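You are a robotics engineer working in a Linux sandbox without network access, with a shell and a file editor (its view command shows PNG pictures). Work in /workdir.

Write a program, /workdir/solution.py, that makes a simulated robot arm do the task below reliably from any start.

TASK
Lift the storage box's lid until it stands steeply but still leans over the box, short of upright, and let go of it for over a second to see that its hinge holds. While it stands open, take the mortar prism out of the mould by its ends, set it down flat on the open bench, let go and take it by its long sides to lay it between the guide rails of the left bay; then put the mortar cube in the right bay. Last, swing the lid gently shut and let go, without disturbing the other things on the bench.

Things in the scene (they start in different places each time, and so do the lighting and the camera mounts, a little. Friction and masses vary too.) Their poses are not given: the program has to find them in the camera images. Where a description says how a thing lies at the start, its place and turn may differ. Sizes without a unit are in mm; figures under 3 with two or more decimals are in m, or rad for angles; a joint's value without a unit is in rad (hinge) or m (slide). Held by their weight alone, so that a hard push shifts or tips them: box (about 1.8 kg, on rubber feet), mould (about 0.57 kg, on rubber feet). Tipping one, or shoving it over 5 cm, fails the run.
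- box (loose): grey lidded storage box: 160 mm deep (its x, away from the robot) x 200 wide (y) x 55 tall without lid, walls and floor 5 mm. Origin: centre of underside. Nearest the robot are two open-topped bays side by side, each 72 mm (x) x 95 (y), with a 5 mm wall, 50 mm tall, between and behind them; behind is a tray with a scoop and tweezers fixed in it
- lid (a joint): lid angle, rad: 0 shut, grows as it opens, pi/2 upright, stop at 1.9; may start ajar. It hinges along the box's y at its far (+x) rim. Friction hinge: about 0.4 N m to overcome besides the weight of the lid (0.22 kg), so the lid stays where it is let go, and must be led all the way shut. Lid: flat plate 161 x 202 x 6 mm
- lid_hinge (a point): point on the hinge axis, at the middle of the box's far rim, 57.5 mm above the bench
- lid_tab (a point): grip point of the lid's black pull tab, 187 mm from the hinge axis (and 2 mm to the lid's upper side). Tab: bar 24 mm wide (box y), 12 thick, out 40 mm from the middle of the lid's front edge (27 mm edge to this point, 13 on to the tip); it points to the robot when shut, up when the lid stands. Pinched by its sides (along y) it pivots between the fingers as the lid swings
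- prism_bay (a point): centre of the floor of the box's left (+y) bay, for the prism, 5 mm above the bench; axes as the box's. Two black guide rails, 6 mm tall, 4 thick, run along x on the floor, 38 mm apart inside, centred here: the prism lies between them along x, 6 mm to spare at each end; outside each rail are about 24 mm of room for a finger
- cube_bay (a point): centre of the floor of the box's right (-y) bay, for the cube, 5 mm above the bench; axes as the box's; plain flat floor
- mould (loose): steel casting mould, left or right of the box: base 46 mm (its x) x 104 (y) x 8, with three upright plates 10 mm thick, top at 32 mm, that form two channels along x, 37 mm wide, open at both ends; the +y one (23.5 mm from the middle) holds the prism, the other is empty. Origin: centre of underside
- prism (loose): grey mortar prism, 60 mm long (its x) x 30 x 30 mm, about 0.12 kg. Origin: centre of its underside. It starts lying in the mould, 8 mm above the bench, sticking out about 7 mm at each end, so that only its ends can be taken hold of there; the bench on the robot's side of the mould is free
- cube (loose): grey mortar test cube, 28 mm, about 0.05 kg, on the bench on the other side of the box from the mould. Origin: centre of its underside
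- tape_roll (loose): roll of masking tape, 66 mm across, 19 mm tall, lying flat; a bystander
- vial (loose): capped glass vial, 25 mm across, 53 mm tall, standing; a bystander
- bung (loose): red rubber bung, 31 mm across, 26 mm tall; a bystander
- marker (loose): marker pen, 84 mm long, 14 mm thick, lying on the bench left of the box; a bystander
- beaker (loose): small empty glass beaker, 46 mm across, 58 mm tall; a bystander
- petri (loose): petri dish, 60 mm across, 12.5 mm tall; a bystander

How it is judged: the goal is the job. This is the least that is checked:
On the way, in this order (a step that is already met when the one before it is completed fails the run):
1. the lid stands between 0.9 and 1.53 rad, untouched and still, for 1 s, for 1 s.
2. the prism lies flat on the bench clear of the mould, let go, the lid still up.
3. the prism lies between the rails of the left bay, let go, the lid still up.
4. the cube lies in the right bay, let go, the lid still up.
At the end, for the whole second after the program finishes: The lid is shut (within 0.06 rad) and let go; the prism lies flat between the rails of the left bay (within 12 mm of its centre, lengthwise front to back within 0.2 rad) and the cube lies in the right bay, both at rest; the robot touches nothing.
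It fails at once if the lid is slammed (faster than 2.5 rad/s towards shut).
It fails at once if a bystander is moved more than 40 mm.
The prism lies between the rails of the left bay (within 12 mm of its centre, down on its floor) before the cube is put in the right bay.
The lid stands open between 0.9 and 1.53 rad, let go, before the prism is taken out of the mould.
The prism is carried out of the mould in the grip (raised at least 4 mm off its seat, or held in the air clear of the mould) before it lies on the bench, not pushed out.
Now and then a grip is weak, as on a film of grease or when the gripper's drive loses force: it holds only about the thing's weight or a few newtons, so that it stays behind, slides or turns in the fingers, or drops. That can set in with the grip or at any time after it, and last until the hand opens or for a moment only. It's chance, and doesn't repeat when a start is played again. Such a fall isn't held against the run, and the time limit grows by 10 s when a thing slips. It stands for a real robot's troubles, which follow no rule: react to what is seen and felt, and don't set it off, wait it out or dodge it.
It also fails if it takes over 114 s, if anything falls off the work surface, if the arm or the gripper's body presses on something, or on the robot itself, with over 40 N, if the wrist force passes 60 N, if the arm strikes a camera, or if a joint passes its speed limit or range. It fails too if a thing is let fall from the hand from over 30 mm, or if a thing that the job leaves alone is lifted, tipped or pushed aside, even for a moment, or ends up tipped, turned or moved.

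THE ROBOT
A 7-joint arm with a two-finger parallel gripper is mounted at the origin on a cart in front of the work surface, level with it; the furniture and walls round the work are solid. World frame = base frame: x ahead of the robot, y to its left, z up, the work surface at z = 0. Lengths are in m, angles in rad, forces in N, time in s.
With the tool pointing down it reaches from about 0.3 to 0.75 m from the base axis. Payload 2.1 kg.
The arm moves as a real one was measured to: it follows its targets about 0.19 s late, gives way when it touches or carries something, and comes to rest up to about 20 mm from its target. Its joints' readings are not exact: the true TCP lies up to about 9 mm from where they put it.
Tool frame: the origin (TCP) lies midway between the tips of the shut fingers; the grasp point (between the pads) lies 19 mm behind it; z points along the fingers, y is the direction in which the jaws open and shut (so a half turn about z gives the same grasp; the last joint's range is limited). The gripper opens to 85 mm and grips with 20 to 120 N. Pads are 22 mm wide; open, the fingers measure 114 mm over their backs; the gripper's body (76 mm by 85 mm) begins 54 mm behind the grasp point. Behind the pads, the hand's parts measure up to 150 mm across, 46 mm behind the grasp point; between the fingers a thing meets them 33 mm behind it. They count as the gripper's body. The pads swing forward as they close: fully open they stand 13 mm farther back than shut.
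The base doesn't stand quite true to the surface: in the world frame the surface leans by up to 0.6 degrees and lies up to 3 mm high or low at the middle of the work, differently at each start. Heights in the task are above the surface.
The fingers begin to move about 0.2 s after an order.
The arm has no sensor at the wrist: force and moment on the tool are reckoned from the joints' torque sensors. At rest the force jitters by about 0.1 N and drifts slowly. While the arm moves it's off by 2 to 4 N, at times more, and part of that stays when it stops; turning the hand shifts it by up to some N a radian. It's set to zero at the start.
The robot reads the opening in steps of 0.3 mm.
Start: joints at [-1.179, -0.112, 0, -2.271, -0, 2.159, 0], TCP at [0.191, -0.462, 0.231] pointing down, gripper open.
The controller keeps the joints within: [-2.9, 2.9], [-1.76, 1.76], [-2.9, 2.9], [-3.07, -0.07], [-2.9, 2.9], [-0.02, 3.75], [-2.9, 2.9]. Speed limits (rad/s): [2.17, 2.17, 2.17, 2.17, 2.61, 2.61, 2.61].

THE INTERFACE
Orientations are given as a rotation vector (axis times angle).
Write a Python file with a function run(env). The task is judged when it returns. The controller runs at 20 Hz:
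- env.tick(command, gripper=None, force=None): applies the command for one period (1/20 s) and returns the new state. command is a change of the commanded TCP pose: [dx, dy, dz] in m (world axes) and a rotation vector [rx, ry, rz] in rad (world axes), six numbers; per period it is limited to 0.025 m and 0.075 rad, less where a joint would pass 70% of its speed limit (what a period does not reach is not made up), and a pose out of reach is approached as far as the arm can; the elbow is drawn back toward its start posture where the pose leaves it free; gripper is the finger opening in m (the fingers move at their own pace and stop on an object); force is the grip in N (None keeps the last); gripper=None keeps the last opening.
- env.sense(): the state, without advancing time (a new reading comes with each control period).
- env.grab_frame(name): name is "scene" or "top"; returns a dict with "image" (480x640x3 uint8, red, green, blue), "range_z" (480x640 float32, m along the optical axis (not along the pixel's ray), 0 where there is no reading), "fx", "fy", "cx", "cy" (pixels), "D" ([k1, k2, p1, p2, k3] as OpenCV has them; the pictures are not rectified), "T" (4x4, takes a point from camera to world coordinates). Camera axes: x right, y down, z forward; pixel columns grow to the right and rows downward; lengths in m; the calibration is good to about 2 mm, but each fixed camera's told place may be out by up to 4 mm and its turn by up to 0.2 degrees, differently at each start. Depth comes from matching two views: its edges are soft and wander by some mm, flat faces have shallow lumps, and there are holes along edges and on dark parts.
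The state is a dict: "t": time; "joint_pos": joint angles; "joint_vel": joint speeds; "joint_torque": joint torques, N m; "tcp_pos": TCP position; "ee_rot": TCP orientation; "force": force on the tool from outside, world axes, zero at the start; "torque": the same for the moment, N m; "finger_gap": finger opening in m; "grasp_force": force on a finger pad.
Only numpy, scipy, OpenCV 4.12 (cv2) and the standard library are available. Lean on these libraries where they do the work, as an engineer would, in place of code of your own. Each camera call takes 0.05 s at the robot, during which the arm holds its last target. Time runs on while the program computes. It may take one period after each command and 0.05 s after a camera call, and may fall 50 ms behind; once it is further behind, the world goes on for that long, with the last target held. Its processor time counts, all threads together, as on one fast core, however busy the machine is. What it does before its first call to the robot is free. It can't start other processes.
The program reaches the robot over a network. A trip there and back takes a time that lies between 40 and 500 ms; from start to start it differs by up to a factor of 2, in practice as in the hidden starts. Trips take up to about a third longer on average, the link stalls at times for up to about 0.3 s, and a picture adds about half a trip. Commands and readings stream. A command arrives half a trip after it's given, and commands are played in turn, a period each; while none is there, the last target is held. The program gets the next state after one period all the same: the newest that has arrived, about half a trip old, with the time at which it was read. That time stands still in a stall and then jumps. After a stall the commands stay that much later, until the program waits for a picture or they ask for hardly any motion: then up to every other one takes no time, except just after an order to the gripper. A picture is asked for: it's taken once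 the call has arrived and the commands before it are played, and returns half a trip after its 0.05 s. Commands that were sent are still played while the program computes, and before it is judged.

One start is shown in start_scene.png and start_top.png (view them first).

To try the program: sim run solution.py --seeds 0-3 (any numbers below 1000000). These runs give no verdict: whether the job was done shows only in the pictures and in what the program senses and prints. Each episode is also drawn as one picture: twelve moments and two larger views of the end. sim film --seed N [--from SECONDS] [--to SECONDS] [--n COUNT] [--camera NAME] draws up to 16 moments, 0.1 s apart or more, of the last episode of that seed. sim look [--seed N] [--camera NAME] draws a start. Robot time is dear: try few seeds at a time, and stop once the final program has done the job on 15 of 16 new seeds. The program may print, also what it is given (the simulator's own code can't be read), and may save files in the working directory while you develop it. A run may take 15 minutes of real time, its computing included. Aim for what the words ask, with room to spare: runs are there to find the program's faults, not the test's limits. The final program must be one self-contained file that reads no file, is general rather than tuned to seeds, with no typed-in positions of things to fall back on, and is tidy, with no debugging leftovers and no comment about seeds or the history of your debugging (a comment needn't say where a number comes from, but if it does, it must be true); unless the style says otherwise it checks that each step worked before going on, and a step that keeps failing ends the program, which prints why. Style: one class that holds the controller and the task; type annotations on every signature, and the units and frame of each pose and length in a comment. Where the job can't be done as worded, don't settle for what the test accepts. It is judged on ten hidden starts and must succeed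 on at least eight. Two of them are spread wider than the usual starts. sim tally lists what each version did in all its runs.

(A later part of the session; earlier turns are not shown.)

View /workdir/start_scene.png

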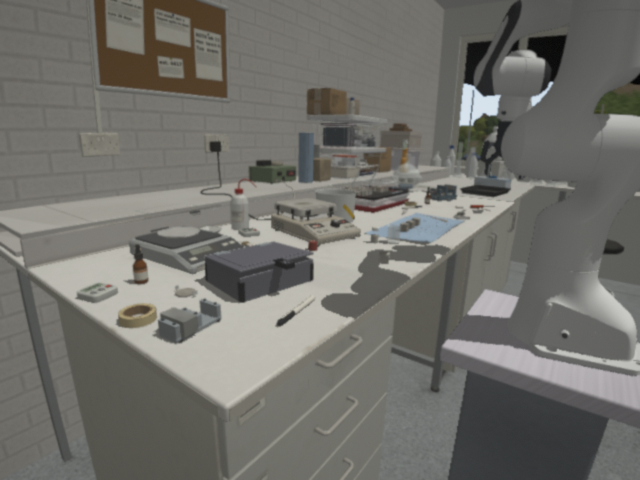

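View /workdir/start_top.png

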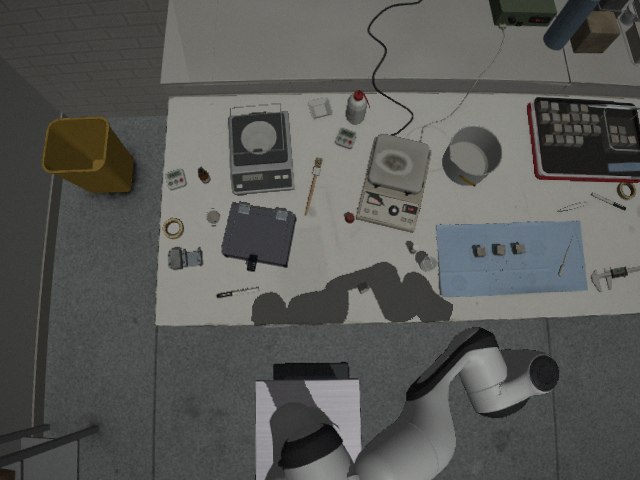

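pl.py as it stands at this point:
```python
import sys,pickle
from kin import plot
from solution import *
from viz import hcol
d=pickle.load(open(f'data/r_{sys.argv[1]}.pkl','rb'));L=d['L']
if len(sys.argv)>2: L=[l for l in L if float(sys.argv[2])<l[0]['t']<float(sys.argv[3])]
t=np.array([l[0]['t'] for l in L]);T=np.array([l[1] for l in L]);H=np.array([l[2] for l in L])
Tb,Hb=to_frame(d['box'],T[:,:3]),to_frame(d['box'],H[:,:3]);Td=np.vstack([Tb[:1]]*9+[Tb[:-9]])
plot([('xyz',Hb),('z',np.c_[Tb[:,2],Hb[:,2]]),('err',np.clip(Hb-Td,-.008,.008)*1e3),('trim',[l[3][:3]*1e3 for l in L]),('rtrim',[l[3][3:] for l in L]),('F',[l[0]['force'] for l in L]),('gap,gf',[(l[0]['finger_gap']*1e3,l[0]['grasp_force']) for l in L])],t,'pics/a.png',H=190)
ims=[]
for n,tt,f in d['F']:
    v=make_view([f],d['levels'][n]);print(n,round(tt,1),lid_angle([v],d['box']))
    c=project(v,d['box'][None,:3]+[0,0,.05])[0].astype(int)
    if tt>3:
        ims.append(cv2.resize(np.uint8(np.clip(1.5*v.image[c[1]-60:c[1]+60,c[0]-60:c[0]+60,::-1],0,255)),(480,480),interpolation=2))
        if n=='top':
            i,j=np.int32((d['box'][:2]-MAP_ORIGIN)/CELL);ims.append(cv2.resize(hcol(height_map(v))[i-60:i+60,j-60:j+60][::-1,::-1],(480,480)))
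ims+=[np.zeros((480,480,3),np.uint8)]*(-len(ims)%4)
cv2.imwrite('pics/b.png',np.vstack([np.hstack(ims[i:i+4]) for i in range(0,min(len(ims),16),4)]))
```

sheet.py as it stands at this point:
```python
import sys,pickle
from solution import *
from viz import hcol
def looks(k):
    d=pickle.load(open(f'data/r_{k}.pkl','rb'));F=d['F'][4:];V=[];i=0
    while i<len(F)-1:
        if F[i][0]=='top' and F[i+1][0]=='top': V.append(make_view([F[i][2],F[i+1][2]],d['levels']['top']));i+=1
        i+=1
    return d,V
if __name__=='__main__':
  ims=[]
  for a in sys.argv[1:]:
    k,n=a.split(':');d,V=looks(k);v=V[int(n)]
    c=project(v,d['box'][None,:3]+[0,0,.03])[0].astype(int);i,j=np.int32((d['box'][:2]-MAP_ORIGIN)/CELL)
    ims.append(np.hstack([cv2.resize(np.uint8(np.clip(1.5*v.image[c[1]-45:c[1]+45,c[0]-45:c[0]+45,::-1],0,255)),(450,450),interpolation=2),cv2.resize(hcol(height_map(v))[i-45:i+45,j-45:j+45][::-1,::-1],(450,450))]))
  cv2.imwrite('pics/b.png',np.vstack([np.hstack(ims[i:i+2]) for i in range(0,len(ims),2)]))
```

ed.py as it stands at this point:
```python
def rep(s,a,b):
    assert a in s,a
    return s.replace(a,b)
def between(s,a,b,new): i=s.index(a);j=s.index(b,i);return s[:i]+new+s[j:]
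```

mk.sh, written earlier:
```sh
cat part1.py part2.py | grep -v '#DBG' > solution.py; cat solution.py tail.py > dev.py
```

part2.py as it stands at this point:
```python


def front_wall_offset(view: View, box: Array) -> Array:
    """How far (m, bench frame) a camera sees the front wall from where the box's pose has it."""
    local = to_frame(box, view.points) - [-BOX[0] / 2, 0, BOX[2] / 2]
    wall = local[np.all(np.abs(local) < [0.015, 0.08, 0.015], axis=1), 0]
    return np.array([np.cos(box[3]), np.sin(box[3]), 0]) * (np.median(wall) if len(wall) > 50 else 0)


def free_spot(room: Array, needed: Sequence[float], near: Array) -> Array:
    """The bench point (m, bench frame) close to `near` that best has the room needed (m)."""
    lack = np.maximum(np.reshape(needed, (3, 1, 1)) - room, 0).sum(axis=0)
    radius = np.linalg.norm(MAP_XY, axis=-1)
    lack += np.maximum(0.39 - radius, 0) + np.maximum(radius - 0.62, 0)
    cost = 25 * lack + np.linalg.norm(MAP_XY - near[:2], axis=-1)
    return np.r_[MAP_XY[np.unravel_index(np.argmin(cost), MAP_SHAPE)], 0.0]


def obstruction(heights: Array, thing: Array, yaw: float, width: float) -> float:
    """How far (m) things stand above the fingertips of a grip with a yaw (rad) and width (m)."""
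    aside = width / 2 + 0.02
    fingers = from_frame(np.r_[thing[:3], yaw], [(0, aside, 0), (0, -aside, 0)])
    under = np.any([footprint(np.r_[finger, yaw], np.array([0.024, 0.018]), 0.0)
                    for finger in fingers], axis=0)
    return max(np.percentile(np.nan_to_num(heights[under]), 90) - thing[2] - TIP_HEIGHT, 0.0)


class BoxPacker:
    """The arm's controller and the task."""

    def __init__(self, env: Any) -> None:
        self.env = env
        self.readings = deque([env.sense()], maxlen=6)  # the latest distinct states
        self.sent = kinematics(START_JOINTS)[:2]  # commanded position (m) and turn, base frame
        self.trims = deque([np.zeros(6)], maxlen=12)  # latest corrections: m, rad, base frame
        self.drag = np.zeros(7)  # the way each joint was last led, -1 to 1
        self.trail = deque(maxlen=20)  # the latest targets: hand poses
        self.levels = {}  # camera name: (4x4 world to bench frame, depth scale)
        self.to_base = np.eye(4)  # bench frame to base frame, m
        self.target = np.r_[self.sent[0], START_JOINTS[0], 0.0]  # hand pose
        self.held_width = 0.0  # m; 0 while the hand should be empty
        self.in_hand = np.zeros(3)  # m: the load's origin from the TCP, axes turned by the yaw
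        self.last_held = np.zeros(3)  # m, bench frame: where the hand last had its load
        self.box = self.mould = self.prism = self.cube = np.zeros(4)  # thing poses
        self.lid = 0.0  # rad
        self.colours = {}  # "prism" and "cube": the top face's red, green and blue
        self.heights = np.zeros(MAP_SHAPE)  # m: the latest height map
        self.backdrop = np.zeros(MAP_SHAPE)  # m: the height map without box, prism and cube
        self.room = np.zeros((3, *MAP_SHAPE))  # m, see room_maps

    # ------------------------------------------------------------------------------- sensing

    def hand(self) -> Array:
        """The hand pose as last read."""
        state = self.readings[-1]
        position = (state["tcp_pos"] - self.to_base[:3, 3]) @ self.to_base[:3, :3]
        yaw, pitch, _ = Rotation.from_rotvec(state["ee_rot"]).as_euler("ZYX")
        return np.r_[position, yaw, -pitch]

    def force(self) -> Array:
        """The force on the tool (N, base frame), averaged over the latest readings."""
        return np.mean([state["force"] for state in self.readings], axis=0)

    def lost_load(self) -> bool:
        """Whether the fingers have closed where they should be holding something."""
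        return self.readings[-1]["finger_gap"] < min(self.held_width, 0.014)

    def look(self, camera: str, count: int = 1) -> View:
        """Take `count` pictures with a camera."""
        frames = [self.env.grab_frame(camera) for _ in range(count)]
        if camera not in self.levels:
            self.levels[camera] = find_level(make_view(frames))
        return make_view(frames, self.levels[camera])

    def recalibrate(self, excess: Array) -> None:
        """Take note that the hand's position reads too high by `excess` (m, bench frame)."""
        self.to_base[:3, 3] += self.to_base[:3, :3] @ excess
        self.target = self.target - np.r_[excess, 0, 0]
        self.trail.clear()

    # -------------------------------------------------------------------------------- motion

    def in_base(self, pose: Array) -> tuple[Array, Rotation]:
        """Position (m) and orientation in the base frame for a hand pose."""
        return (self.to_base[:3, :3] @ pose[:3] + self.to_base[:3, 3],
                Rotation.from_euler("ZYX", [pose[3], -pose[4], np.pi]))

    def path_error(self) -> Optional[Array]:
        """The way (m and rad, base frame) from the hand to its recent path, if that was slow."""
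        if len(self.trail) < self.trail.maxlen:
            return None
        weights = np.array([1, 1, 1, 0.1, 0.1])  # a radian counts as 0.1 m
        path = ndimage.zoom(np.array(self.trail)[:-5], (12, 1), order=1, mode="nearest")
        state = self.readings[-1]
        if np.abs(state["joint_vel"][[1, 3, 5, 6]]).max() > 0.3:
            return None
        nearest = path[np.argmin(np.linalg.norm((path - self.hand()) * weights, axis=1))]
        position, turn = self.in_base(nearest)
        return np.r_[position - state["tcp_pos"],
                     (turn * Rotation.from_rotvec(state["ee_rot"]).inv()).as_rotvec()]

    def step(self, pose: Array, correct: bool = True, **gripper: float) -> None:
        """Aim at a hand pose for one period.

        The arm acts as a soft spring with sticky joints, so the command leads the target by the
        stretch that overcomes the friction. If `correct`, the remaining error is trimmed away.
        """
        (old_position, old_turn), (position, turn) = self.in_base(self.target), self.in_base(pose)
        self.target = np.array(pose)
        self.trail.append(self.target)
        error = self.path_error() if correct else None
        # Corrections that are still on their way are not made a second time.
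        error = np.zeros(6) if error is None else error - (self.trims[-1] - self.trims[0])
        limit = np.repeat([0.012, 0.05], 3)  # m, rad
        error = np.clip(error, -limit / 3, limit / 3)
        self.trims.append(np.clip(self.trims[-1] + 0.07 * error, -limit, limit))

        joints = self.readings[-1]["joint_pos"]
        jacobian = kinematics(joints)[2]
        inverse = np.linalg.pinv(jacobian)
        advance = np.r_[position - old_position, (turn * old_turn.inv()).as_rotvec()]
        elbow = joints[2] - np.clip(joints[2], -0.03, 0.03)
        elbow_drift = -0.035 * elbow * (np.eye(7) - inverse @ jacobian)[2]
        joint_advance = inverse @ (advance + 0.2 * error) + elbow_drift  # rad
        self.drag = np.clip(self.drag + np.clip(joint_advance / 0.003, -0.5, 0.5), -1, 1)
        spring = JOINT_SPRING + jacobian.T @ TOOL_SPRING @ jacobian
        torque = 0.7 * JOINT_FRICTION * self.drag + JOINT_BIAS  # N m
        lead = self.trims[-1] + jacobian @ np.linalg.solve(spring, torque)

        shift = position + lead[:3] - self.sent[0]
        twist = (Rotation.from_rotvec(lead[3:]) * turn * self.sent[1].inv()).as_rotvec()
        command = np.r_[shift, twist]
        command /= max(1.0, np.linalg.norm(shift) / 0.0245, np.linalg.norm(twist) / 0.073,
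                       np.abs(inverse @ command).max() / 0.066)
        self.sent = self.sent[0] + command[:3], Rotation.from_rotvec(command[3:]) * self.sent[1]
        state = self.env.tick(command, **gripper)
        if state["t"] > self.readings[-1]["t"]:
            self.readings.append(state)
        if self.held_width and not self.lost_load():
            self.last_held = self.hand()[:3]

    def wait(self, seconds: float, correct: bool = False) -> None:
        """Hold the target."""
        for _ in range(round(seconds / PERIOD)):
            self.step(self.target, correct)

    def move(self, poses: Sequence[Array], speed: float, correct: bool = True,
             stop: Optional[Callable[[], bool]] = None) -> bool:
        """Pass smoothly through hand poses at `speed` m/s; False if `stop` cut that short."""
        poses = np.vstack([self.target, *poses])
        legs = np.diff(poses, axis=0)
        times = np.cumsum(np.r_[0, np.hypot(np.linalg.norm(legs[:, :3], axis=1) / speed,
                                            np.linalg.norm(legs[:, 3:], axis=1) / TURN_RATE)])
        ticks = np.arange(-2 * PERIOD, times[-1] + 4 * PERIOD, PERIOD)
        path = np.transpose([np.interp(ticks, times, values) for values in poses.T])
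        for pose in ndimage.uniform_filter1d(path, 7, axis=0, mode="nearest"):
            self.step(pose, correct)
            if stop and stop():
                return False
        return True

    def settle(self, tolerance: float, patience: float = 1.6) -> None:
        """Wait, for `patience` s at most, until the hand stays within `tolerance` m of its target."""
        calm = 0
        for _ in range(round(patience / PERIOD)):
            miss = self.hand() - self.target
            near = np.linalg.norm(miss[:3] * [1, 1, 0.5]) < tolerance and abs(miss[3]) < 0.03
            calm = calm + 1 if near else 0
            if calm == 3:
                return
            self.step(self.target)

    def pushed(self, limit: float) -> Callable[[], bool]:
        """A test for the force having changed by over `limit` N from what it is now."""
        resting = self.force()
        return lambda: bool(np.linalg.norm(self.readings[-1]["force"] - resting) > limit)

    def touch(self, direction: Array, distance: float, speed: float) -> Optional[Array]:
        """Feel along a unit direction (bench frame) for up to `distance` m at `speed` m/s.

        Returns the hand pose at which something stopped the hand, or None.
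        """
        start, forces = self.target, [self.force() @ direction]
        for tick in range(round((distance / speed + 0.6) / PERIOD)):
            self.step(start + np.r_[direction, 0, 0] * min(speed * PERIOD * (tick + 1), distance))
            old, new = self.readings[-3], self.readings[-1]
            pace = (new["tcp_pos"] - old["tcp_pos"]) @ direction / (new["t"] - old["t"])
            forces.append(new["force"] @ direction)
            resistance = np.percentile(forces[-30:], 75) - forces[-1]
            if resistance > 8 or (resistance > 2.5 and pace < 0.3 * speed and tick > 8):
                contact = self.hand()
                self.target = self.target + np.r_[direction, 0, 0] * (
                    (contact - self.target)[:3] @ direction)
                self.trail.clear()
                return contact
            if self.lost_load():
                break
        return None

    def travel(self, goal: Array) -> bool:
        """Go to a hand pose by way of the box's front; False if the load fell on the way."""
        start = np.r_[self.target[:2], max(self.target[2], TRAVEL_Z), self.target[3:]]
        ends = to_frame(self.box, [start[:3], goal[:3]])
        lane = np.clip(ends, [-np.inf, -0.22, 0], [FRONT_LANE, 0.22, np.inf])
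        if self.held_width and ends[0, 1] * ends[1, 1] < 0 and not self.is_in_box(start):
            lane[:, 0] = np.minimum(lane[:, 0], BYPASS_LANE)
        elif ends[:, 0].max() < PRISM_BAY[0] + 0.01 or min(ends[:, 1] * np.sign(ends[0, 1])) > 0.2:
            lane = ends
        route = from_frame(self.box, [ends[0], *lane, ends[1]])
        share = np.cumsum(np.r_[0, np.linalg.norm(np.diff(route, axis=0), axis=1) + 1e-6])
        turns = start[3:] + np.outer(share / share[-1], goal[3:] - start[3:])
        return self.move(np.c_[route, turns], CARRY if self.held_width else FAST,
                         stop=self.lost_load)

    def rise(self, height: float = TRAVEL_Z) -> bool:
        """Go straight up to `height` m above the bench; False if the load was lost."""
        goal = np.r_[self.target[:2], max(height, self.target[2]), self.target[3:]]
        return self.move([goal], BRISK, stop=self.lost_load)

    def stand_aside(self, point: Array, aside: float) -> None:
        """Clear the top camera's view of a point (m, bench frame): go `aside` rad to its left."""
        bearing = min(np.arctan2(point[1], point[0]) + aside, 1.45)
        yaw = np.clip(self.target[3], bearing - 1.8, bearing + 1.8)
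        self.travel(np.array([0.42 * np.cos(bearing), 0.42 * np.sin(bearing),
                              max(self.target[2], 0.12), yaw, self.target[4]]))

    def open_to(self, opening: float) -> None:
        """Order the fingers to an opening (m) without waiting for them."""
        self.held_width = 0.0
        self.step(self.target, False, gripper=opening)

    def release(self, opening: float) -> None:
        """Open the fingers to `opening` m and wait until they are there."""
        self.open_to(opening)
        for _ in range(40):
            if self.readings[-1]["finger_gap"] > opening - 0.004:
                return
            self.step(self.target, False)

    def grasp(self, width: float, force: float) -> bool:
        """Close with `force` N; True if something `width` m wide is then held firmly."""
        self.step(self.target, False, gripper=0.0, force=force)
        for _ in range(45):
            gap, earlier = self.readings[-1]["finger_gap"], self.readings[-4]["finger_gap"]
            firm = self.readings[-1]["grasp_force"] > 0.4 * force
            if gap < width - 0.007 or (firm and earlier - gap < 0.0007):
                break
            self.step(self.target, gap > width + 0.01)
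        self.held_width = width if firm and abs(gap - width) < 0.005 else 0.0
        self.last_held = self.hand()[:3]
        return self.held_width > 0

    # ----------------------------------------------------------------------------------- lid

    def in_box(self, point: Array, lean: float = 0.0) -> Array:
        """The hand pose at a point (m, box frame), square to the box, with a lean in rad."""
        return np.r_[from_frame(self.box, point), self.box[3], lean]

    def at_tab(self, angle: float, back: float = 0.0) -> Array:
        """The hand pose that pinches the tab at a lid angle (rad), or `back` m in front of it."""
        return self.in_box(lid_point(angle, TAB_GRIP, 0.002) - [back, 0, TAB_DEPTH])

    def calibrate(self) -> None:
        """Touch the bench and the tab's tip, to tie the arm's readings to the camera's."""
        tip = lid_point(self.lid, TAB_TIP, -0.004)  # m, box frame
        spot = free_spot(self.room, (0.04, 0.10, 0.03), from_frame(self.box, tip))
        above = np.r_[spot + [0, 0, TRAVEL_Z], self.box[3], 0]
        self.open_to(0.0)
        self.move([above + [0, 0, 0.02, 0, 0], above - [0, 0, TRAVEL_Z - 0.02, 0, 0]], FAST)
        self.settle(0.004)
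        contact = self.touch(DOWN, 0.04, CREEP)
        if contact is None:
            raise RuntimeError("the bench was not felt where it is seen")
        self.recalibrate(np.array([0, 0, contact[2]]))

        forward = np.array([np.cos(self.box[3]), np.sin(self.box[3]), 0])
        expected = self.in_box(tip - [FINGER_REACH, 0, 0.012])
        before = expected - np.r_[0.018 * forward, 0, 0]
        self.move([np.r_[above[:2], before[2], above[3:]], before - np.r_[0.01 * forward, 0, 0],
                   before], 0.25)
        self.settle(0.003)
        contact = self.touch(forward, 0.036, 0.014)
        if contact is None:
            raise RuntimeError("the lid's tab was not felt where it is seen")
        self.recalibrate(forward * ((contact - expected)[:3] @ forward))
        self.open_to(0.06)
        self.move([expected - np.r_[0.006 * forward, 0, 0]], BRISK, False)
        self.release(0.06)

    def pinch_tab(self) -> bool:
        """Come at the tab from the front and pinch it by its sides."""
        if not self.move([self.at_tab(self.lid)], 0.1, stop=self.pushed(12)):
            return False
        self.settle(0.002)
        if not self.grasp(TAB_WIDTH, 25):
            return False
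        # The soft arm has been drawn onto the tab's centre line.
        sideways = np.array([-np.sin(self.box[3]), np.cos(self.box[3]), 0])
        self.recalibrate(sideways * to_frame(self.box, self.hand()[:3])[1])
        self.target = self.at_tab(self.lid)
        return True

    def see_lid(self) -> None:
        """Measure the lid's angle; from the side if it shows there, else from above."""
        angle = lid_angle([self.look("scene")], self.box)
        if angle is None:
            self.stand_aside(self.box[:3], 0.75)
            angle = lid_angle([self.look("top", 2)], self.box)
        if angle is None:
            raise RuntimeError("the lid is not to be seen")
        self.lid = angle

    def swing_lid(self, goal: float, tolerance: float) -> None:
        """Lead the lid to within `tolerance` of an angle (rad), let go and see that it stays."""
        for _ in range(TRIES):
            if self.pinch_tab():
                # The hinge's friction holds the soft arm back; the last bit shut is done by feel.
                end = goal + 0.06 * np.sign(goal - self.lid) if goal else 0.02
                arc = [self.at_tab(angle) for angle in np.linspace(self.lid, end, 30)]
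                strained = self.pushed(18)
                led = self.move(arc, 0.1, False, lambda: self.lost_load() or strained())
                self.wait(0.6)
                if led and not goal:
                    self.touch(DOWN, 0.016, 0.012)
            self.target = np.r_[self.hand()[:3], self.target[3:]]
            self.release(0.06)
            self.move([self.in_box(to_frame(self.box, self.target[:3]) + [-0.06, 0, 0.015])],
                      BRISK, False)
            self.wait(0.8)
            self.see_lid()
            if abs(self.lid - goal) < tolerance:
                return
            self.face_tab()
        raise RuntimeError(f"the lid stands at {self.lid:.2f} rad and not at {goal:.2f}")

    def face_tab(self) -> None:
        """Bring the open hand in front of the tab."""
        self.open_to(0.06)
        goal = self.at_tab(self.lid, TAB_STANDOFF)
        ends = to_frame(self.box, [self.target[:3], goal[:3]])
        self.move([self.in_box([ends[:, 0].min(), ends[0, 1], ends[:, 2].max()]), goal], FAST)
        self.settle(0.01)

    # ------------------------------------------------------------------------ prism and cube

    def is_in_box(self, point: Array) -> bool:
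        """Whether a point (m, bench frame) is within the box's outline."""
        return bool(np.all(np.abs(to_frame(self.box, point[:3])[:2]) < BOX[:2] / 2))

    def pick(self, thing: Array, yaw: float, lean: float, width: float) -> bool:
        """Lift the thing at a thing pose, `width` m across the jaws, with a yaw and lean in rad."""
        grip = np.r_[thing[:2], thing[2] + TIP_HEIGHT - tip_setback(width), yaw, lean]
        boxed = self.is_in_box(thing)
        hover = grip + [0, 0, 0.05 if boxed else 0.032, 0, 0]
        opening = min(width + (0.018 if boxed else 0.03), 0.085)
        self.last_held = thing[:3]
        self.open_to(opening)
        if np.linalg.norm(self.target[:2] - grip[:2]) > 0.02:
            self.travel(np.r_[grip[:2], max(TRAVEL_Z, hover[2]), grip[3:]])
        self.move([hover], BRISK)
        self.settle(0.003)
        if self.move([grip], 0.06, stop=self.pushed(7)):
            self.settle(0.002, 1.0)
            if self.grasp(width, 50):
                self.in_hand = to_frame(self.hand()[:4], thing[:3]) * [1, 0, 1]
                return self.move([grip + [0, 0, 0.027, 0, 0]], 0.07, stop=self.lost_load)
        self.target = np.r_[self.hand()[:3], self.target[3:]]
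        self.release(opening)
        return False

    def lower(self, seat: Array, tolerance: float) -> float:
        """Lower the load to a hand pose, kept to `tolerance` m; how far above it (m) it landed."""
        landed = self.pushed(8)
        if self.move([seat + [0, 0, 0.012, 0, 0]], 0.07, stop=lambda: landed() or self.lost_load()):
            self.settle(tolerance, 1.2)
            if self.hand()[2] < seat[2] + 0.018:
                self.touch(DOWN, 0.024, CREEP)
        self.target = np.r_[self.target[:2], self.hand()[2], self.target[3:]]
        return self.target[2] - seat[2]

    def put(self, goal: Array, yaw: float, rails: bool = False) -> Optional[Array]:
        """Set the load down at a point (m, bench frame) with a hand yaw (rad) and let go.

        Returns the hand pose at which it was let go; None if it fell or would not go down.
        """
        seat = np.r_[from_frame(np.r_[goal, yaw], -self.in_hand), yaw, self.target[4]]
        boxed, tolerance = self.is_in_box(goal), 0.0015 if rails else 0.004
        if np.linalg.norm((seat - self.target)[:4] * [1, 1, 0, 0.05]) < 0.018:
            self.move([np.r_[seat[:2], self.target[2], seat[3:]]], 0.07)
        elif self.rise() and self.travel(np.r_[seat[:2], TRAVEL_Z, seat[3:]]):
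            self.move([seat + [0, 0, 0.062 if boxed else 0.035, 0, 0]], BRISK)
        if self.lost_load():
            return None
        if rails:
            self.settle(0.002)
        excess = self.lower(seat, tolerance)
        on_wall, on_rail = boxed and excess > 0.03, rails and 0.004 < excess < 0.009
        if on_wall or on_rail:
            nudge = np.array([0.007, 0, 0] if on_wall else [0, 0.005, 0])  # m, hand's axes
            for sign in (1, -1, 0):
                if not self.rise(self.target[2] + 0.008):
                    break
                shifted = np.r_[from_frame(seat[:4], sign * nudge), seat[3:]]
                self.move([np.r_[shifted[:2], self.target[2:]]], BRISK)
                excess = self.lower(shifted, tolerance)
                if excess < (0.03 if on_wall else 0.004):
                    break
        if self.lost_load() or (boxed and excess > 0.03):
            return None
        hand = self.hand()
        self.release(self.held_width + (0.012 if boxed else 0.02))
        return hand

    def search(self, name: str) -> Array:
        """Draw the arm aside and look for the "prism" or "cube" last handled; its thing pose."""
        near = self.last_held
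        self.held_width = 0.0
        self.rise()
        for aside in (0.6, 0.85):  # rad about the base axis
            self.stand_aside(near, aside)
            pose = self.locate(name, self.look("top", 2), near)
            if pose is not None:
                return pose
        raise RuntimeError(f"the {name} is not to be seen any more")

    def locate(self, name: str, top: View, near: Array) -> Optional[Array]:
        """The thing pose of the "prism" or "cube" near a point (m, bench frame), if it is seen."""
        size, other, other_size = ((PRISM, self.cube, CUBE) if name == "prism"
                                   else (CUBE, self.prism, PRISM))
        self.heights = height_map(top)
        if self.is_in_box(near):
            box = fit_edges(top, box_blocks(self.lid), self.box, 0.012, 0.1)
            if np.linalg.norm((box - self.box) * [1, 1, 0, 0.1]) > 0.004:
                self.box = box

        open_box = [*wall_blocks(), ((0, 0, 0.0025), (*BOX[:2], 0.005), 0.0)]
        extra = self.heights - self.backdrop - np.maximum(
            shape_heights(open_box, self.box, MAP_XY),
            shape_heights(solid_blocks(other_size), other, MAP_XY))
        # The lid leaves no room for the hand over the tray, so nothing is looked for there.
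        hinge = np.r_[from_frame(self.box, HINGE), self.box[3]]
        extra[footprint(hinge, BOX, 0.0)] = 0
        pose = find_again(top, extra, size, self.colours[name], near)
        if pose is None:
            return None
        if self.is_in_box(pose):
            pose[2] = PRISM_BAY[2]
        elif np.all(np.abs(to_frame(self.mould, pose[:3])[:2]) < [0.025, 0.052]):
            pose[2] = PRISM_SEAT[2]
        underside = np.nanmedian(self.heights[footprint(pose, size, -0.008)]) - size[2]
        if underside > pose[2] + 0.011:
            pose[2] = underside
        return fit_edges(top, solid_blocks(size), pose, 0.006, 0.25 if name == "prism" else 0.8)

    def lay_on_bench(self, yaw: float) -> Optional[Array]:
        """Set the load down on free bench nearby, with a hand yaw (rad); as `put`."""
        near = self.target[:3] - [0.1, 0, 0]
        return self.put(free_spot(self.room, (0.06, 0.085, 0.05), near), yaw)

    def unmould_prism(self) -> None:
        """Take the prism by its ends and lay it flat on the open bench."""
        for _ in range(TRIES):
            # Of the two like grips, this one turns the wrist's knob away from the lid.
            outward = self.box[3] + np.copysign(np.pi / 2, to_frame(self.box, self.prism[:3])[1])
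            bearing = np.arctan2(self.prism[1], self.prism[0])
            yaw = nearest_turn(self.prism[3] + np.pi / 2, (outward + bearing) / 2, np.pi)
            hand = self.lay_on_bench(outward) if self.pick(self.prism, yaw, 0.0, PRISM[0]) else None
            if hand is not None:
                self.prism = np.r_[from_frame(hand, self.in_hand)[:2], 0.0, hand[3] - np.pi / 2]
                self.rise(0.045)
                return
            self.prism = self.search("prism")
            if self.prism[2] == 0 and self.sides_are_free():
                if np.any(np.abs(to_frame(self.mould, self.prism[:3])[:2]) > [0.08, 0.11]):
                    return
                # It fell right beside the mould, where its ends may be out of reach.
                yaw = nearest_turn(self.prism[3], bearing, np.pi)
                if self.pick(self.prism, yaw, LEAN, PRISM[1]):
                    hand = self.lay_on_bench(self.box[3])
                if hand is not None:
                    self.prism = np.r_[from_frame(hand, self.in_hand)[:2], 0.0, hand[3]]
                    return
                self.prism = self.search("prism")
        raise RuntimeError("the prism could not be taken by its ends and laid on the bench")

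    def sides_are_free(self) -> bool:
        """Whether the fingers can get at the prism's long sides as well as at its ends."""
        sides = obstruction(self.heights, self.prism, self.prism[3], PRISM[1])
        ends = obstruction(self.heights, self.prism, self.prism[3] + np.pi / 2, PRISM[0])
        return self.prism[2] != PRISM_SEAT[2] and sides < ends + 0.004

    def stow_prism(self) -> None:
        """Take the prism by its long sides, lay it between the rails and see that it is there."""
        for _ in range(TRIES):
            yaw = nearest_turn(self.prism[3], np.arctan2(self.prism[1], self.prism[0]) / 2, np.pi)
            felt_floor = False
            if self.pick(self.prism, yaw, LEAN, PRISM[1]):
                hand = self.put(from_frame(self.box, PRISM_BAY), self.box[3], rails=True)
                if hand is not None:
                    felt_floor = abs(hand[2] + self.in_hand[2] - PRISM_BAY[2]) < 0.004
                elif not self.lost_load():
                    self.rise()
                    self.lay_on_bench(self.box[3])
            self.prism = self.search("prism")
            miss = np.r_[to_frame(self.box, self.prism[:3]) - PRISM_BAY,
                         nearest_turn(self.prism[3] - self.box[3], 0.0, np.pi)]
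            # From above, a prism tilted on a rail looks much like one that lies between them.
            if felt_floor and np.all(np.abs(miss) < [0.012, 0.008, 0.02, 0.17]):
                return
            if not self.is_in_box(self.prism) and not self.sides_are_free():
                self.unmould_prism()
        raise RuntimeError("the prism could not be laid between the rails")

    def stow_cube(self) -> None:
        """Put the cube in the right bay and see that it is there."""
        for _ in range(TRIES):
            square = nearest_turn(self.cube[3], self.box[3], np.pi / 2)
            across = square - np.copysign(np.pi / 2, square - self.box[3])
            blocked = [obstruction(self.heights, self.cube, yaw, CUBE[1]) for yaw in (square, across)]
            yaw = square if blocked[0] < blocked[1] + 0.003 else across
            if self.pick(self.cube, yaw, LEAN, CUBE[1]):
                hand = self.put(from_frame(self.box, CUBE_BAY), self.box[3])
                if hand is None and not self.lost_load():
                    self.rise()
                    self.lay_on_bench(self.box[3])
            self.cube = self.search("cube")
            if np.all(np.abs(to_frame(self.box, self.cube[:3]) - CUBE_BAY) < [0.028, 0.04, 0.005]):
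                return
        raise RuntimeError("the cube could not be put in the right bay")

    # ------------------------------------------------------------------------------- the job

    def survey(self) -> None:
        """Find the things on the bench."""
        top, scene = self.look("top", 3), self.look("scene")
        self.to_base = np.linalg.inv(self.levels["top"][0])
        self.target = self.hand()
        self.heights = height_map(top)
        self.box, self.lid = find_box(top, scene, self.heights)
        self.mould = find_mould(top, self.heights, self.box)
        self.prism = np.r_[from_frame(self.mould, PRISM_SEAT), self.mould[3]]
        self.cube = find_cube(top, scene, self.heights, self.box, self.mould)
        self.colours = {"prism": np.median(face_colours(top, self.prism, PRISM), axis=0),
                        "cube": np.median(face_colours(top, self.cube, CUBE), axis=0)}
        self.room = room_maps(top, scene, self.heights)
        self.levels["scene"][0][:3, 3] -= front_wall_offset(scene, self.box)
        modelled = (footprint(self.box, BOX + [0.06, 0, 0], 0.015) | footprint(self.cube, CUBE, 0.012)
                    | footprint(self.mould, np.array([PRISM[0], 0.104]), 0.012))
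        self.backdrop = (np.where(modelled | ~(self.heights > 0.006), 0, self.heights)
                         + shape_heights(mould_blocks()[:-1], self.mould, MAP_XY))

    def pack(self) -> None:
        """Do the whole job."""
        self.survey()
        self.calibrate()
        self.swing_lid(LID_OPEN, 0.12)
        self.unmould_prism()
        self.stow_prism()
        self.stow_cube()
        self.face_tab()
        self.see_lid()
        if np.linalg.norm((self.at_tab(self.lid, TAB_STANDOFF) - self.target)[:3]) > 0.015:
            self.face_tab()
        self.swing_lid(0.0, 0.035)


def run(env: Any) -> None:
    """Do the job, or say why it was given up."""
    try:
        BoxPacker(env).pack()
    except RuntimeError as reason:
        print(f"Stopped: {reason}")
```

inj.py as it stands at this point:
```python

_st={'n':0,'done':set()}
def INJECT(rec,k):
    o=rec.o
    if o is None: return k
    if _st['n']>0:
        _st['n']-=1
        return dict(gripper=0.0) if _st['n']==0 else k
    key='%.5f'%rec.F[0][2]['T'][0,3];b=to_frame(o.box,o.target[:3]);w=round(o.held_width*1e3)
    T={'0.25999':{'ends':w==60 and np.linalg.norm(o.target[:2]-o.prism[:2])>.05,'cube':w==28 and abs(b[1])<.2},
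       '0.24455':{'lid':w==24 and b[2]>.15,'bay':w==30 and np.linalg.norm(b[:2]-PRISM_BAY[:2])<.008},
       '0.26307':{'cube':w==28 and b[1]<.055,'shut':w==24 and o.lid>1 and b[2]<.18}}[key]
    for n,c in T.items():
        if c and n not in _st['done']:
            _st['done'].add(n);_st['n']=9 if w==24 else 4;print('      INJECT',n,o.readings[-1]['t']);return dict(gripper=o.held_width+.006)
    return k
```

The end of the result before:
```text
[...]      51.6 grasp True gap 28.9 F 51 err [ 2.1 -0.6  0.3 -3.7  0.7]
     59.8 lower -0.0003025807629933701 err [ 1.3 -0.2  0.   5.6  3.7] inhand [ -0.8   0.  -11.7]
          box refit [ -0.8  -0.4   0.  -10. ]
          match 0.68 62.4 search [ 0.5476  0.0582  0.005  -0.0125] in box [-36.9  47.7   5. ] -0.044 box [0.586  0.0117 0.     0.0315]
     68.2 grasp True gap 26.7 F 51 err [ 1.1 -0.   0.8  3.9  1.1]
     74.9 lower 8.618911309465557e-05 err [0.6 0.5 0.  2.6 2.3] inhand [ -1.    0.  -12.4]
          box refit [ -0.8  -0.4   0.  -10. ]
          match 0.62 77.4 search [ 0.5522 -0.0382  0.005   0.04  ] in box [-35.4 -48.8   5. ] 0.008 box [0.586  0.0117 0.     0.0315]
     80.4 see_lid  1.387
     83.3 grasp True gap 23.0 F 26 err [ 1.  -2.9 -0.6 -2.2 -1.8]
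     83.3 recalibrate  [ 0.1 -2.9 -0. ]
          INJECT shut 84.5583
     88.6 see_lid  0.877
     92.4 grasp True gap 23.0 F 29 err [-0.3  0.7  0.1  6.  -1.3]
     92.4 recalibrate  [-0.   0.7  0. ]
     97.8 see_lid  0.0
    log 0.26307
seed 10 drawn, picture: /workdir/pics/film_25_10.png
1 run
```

```bash
cd /workdir; python pl.py 0.24455 58 96 >/dev/null; python sheet.py 0.24455:1 0.24455:2 0.24455:3 0.24455:4
```

View /workdir/pics/b.png

View /workdir/pics/a.png

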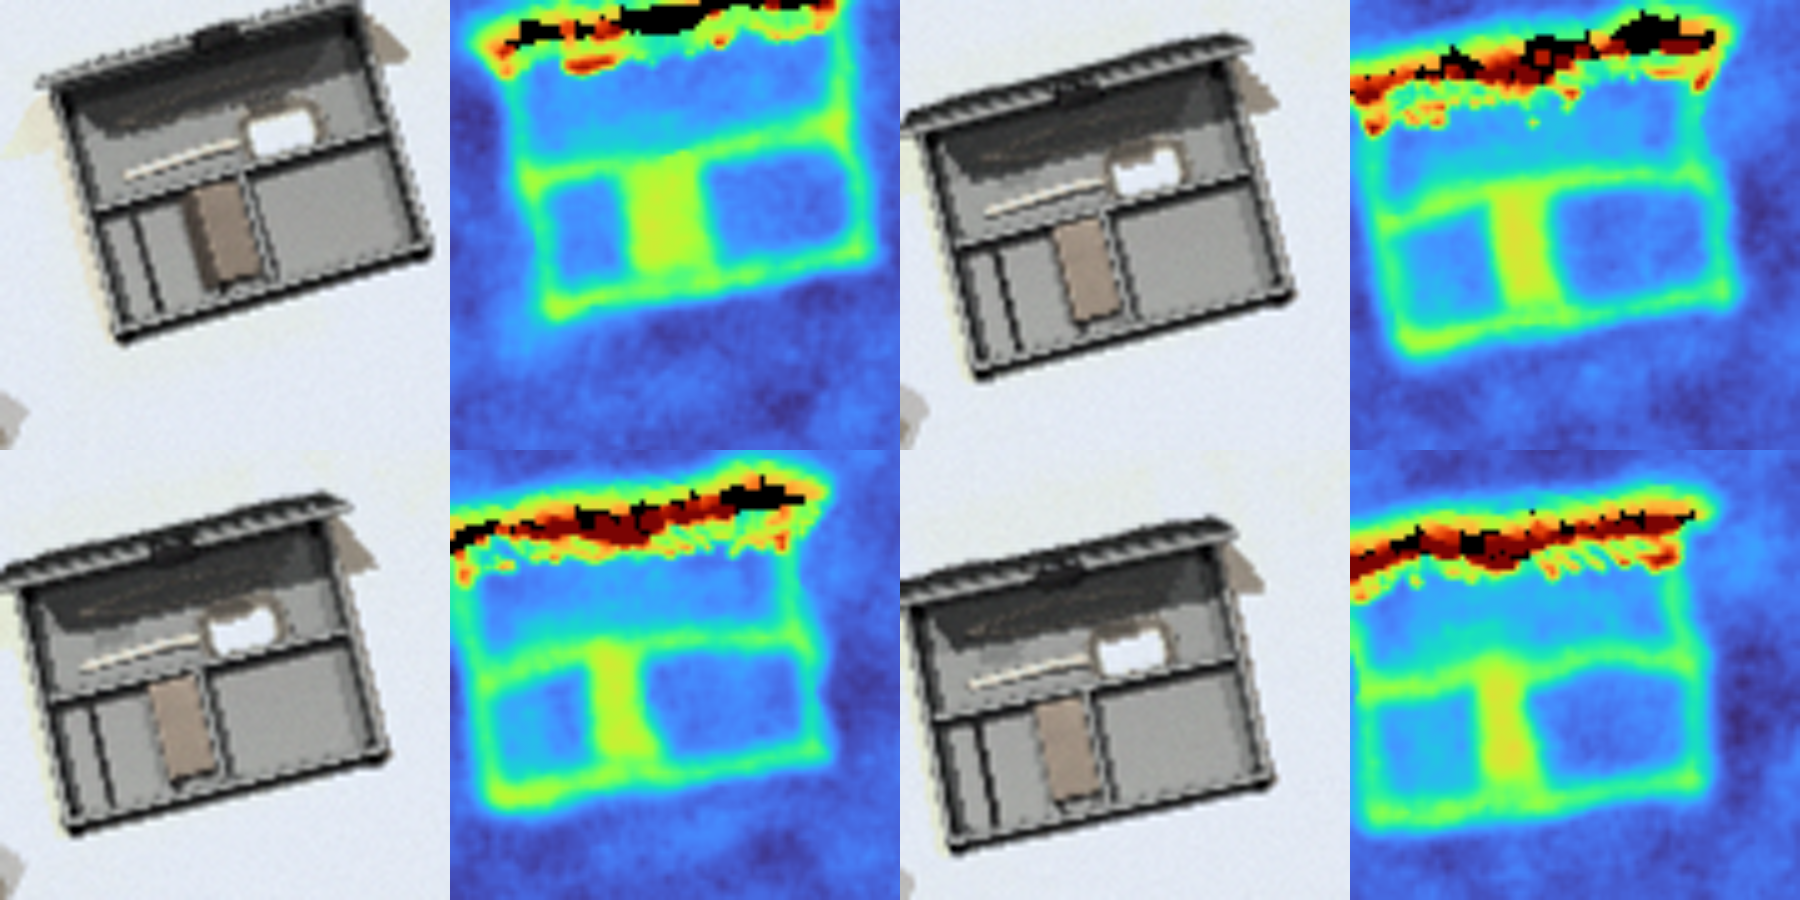

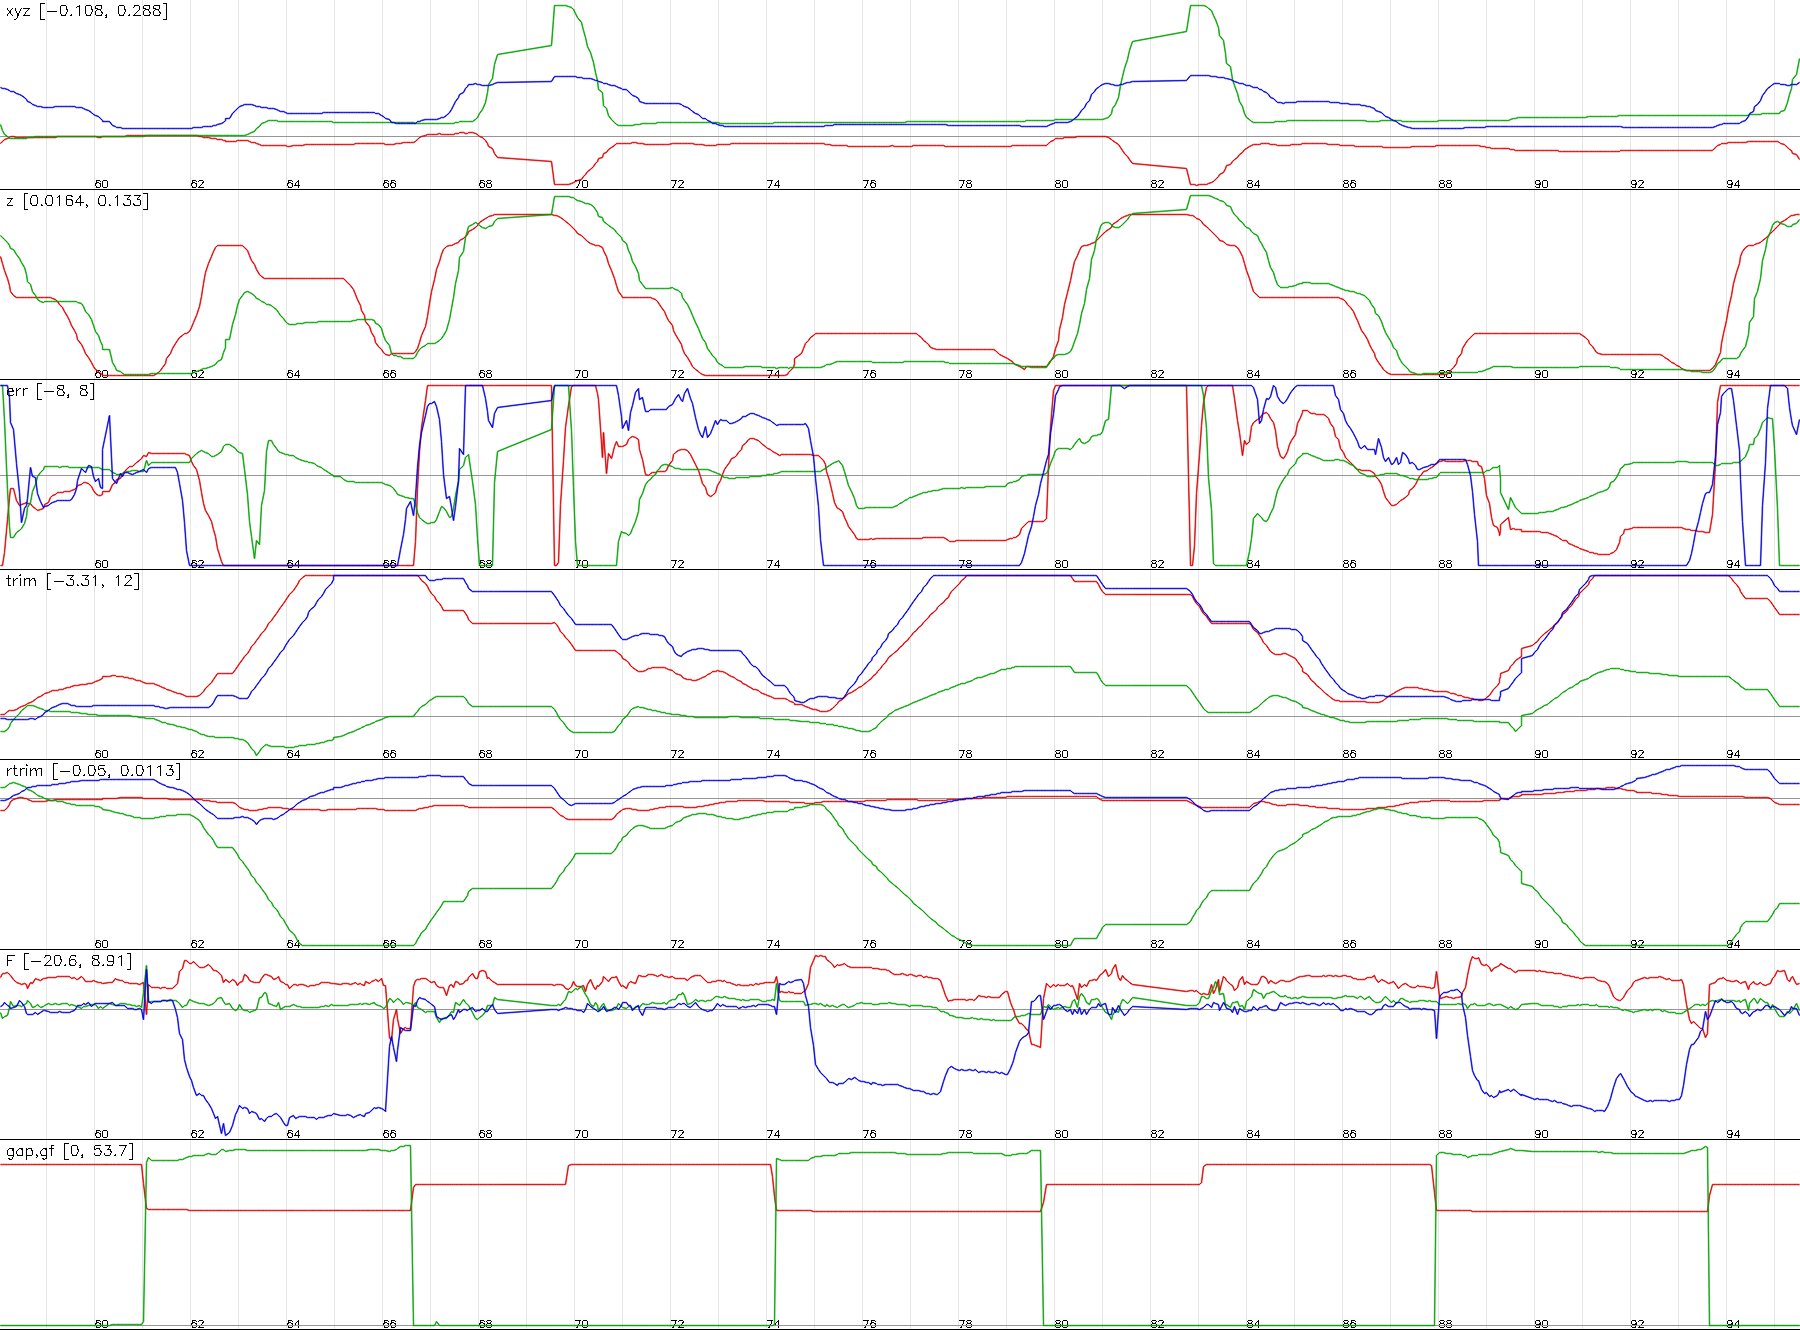

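```bash
cd /workdir; python - <<'E'
from ed import *
s=open('part2.py').read()
s=rep(s,'abs(gap - width) < 0.005','-0.004 < gap - width < 0.0025')
s=rep(s,'''                return self.move([grip + [0, 0, 0.027, 0, 0]], 0.07, stop=self.lost_load)
''','''                caught = self.pushed(11)
                self.move([grip + [0, 0, 0.027, 0, 0]], 0.07, stop=self.lost_load)
                self.wait(0.5 if boxed else 0.0)
                if not (boxed and caught()):
                    return not self.lost_load()
                self.move([grip], 0.07, False)
                self.wait(0.5)
''')
s=rep(s,'            if calm == 3:','            if calm == 3 or self.lost_load():')
s=rep(s,'''        if self.lost_load():
            return None
        if rails:
            self.settle(0.002)
''','''        if rails:
            self.settle(0.002)
        if self.lost_load():
            return None
''')
s=rep(s,'footprint(hinge, BOX, 0.0)','footprint(hinge, BOX + [0, 0.12, 0], 0.0)')
s=rep(s,'''        self.held_width = 0.0
        self.rise()
''','''        self.held_width = 0.0
        self.trims.extend([np.zeros(6)] * self.trims.maxlen)
        self.rise()
''')
s=rep(s,'    def stow_prism(','''    def prism_miss(self) -> Array:
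        """How far the prism is from its place between the rails: x, y, z (m, box frame), yaw."""
        return np.r_[to_frame(self.box, self.prism[:3]) - PRISM_BAY,
                     nearest_turn(self.prism[3] - self.box[3], 0.0, np.pi)]

    def slide_off_wall(self) -> None:
        """Draw a prism that lies against a side of its bay to the middle, by pressing on its top."""
        aside = self.prism_miss()[1]
        top = self.in_box(PRISM_BAY + [0, np.clip(aside, -0.026, 0.026), PRISM[2]], LEAN)
        self.open_to(0.0)
        self.travel(np.r_[top[:2], TRAVEL_Z, top[3:]])
        self.move([top + [0, 0, 0.025, 0, 0]], BRISK)
        self.settle(0.003)
        contact = self.touch(DOWN, 0.03, CREEP)
        if contact is not None and contact[2] < top[2] + 0.012:
            self.move([self.target - [0, 0, 0.005, 0, 0]], BRISK, False)
            end = PRISM_BAY + [0, -0.012 * np.sign(aside), PRISM[2] - 0.002]
            self.move([self.in_box(end, LEAN)], 0.04, False, self.pushed(14))
            self.wait(0.3)
        self.last_held = self.prism[:3]
        self.prism = self.search("prism")

    def stow_prism(''')
s=rep(s,'''        for _ in range(TRIES):
            yaw = nearest_turn(self.prism[3], np.arctan2''','''        for _ in range(TRIES):
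            if self.is_in_box(self.prism) and 0.013 < abs(self.prism_miss()[1]) < 0.04:
                if abs(self.prism_miss()[3]) < 0.3 and self.prism[2] < 0.025:
                    self.slide_off_wall()
            yaw = nearest_turn(self.prism[3], np.arctan2''')
s=between(s,'            miss = np.r_[to_frame(self.box, self.prism[:3]) - PRISM_BAY,\n                         near','            # From above','')
s=rep(s,'np.abs(miss) < [0.012','np.abs(self.prism_miss()) < [0.012')
s=rep(s,'''            if self.is_in_box(self.prism) and 0.013 < abs(self.prism_miss()[1]) < 0.04:
                if abs(self.prism_miss()[3]) < 0.3 and self.prism[2] < 0.025:
                    self.slide_off_wall()
''','''            miss = np.abs(self.prism_miss())
            if miss[1] > 0.013 and np.all(miss < [0.015, 0.04, 0.02, 0.3]):
                self.slide_off_wall()
''')
open('part2.py','w').write(s)
E
sh mk.sh; cat dev.py inj.py | sed "s/'lid':w==24 and b\[2\]>.15,//" > drop.py; sim run drop.py --seeds 8
```

```text
seed 8: ran (103.57 s, 3.56 s of it while the program computed)
  peaks (forces smoothed over 0.04 s; joint_speed as a share of its limit): {'wrist_N': 16.14, 'joint_speed': 0.67}
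  printed:
          match 0.96      match 0.95  0.0 survey  box [ 0.5251 -0.0331  0.      0.189 ] lid 0.070 mould [ 0.4388 -0.2689  0.     -0.255 ] cube [ 0.579   0.2916  0.     -0.7069]
      7.2 recalibrate  [0.  0.  2.6]
     11.2 recalibrate  [3.2 0.6 0. ]
     14.7 grasp True gap 23.3 F 28 err [ 0.2 -0.9 -1.3  2.7  1.6]
     14.7 recalibrate  [ 0.2 -0.9 -0. ]
     20.5 see_lid  1.355
     26.9 grasp True gap 59.0 F 56 err [ 1.2 -0.1  0.8  0.1 -0.6]
     32.3 lower -0.0009923955483058114 err [-0.1 -0.9  0.  -0.4  2.3] inhand [ 0.2 -0.  -7.3]
     38.3 grasp True gap 28.9 F 51 err [3.1 1.4 1.9 4.8 4.6]
          match 0.65 40.8 search [ 0.374  -0.1792  0.      0.1696] in box [-175.8 -115.1    0. ] -0.019 box [ 0.5251 -0.0331  0.      0.189 ]
     46.3 grasp True gap 28.9 F 51 err [ 2.5 -0.3  1.3  1.9  3.1]
          INJECT bay 48.875
          box refit [-0.8  1.2  0.   5. ]
          match 0.59 51.2 search [ 0.489  -0.0224  0.005   0.1696] in box [-33.4  17.3   5. ] -0.019 box [ 0.5251 -0.0331  0.      0.189 ]
          box refit [-0.8  1.2  0.   0. ]
          match 0.72 60.2 search [0.4818 0.0144 0.005  0.175 ] in box [-33.6  54.8   5. ] -0.014 box [ 0.5251 -0.0331  0.      0.189 ]
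     65.9 grasp True gap 28.9 F 49 err [ 2.2  0.2  0.7 -1.4  2.6]
     70.7 lower -0.000141856589227711 err [-1.1 -0.1  0.  -1.2 -1.9] inhand [ -2.2   0.  -12. ]
          box refit [-0.8  1.2  0.   0. ]
          match 0.74 73.0 search [0.4786 0.0068 0.005  0.1946] in box [-38.1  47.9   5. ] 0.006 box [ 0.5251 -0.0331  0.      0.189 ]
     79.2 grasp True gap 27.0 F 51 err [ 0.8  0.3  0.5 -0.5  1.4]
     86.3 lower -0.001609886716382394 err [ 1.   0.2  0.  -3.8  3.8] inhand [ -0.8   0.  -12.1]
          box refit [-0.8  1.2  0.   5. ]
          match 0.66 88.7 search [ 0.4998 -0.0886  0.005   0.08  ] in box [-35.3 -49.8   5. ] -0.109 box [ 0.5251 -0.0331  0.      0.189 ]
     91.5 see_lid  1.361
     95.3 grasp True gap 23.3 F 29 err [ 0.8 -2.3  1.5 -2.2 -2. ]
     95.3 recalibrate  [ 0.5 -2.4 -0. ]
    101.8 see_lid  0.0
    log 0.24455
seed 8 drawn, picture: /workdir/pics/film_26_8.png
1 run
```

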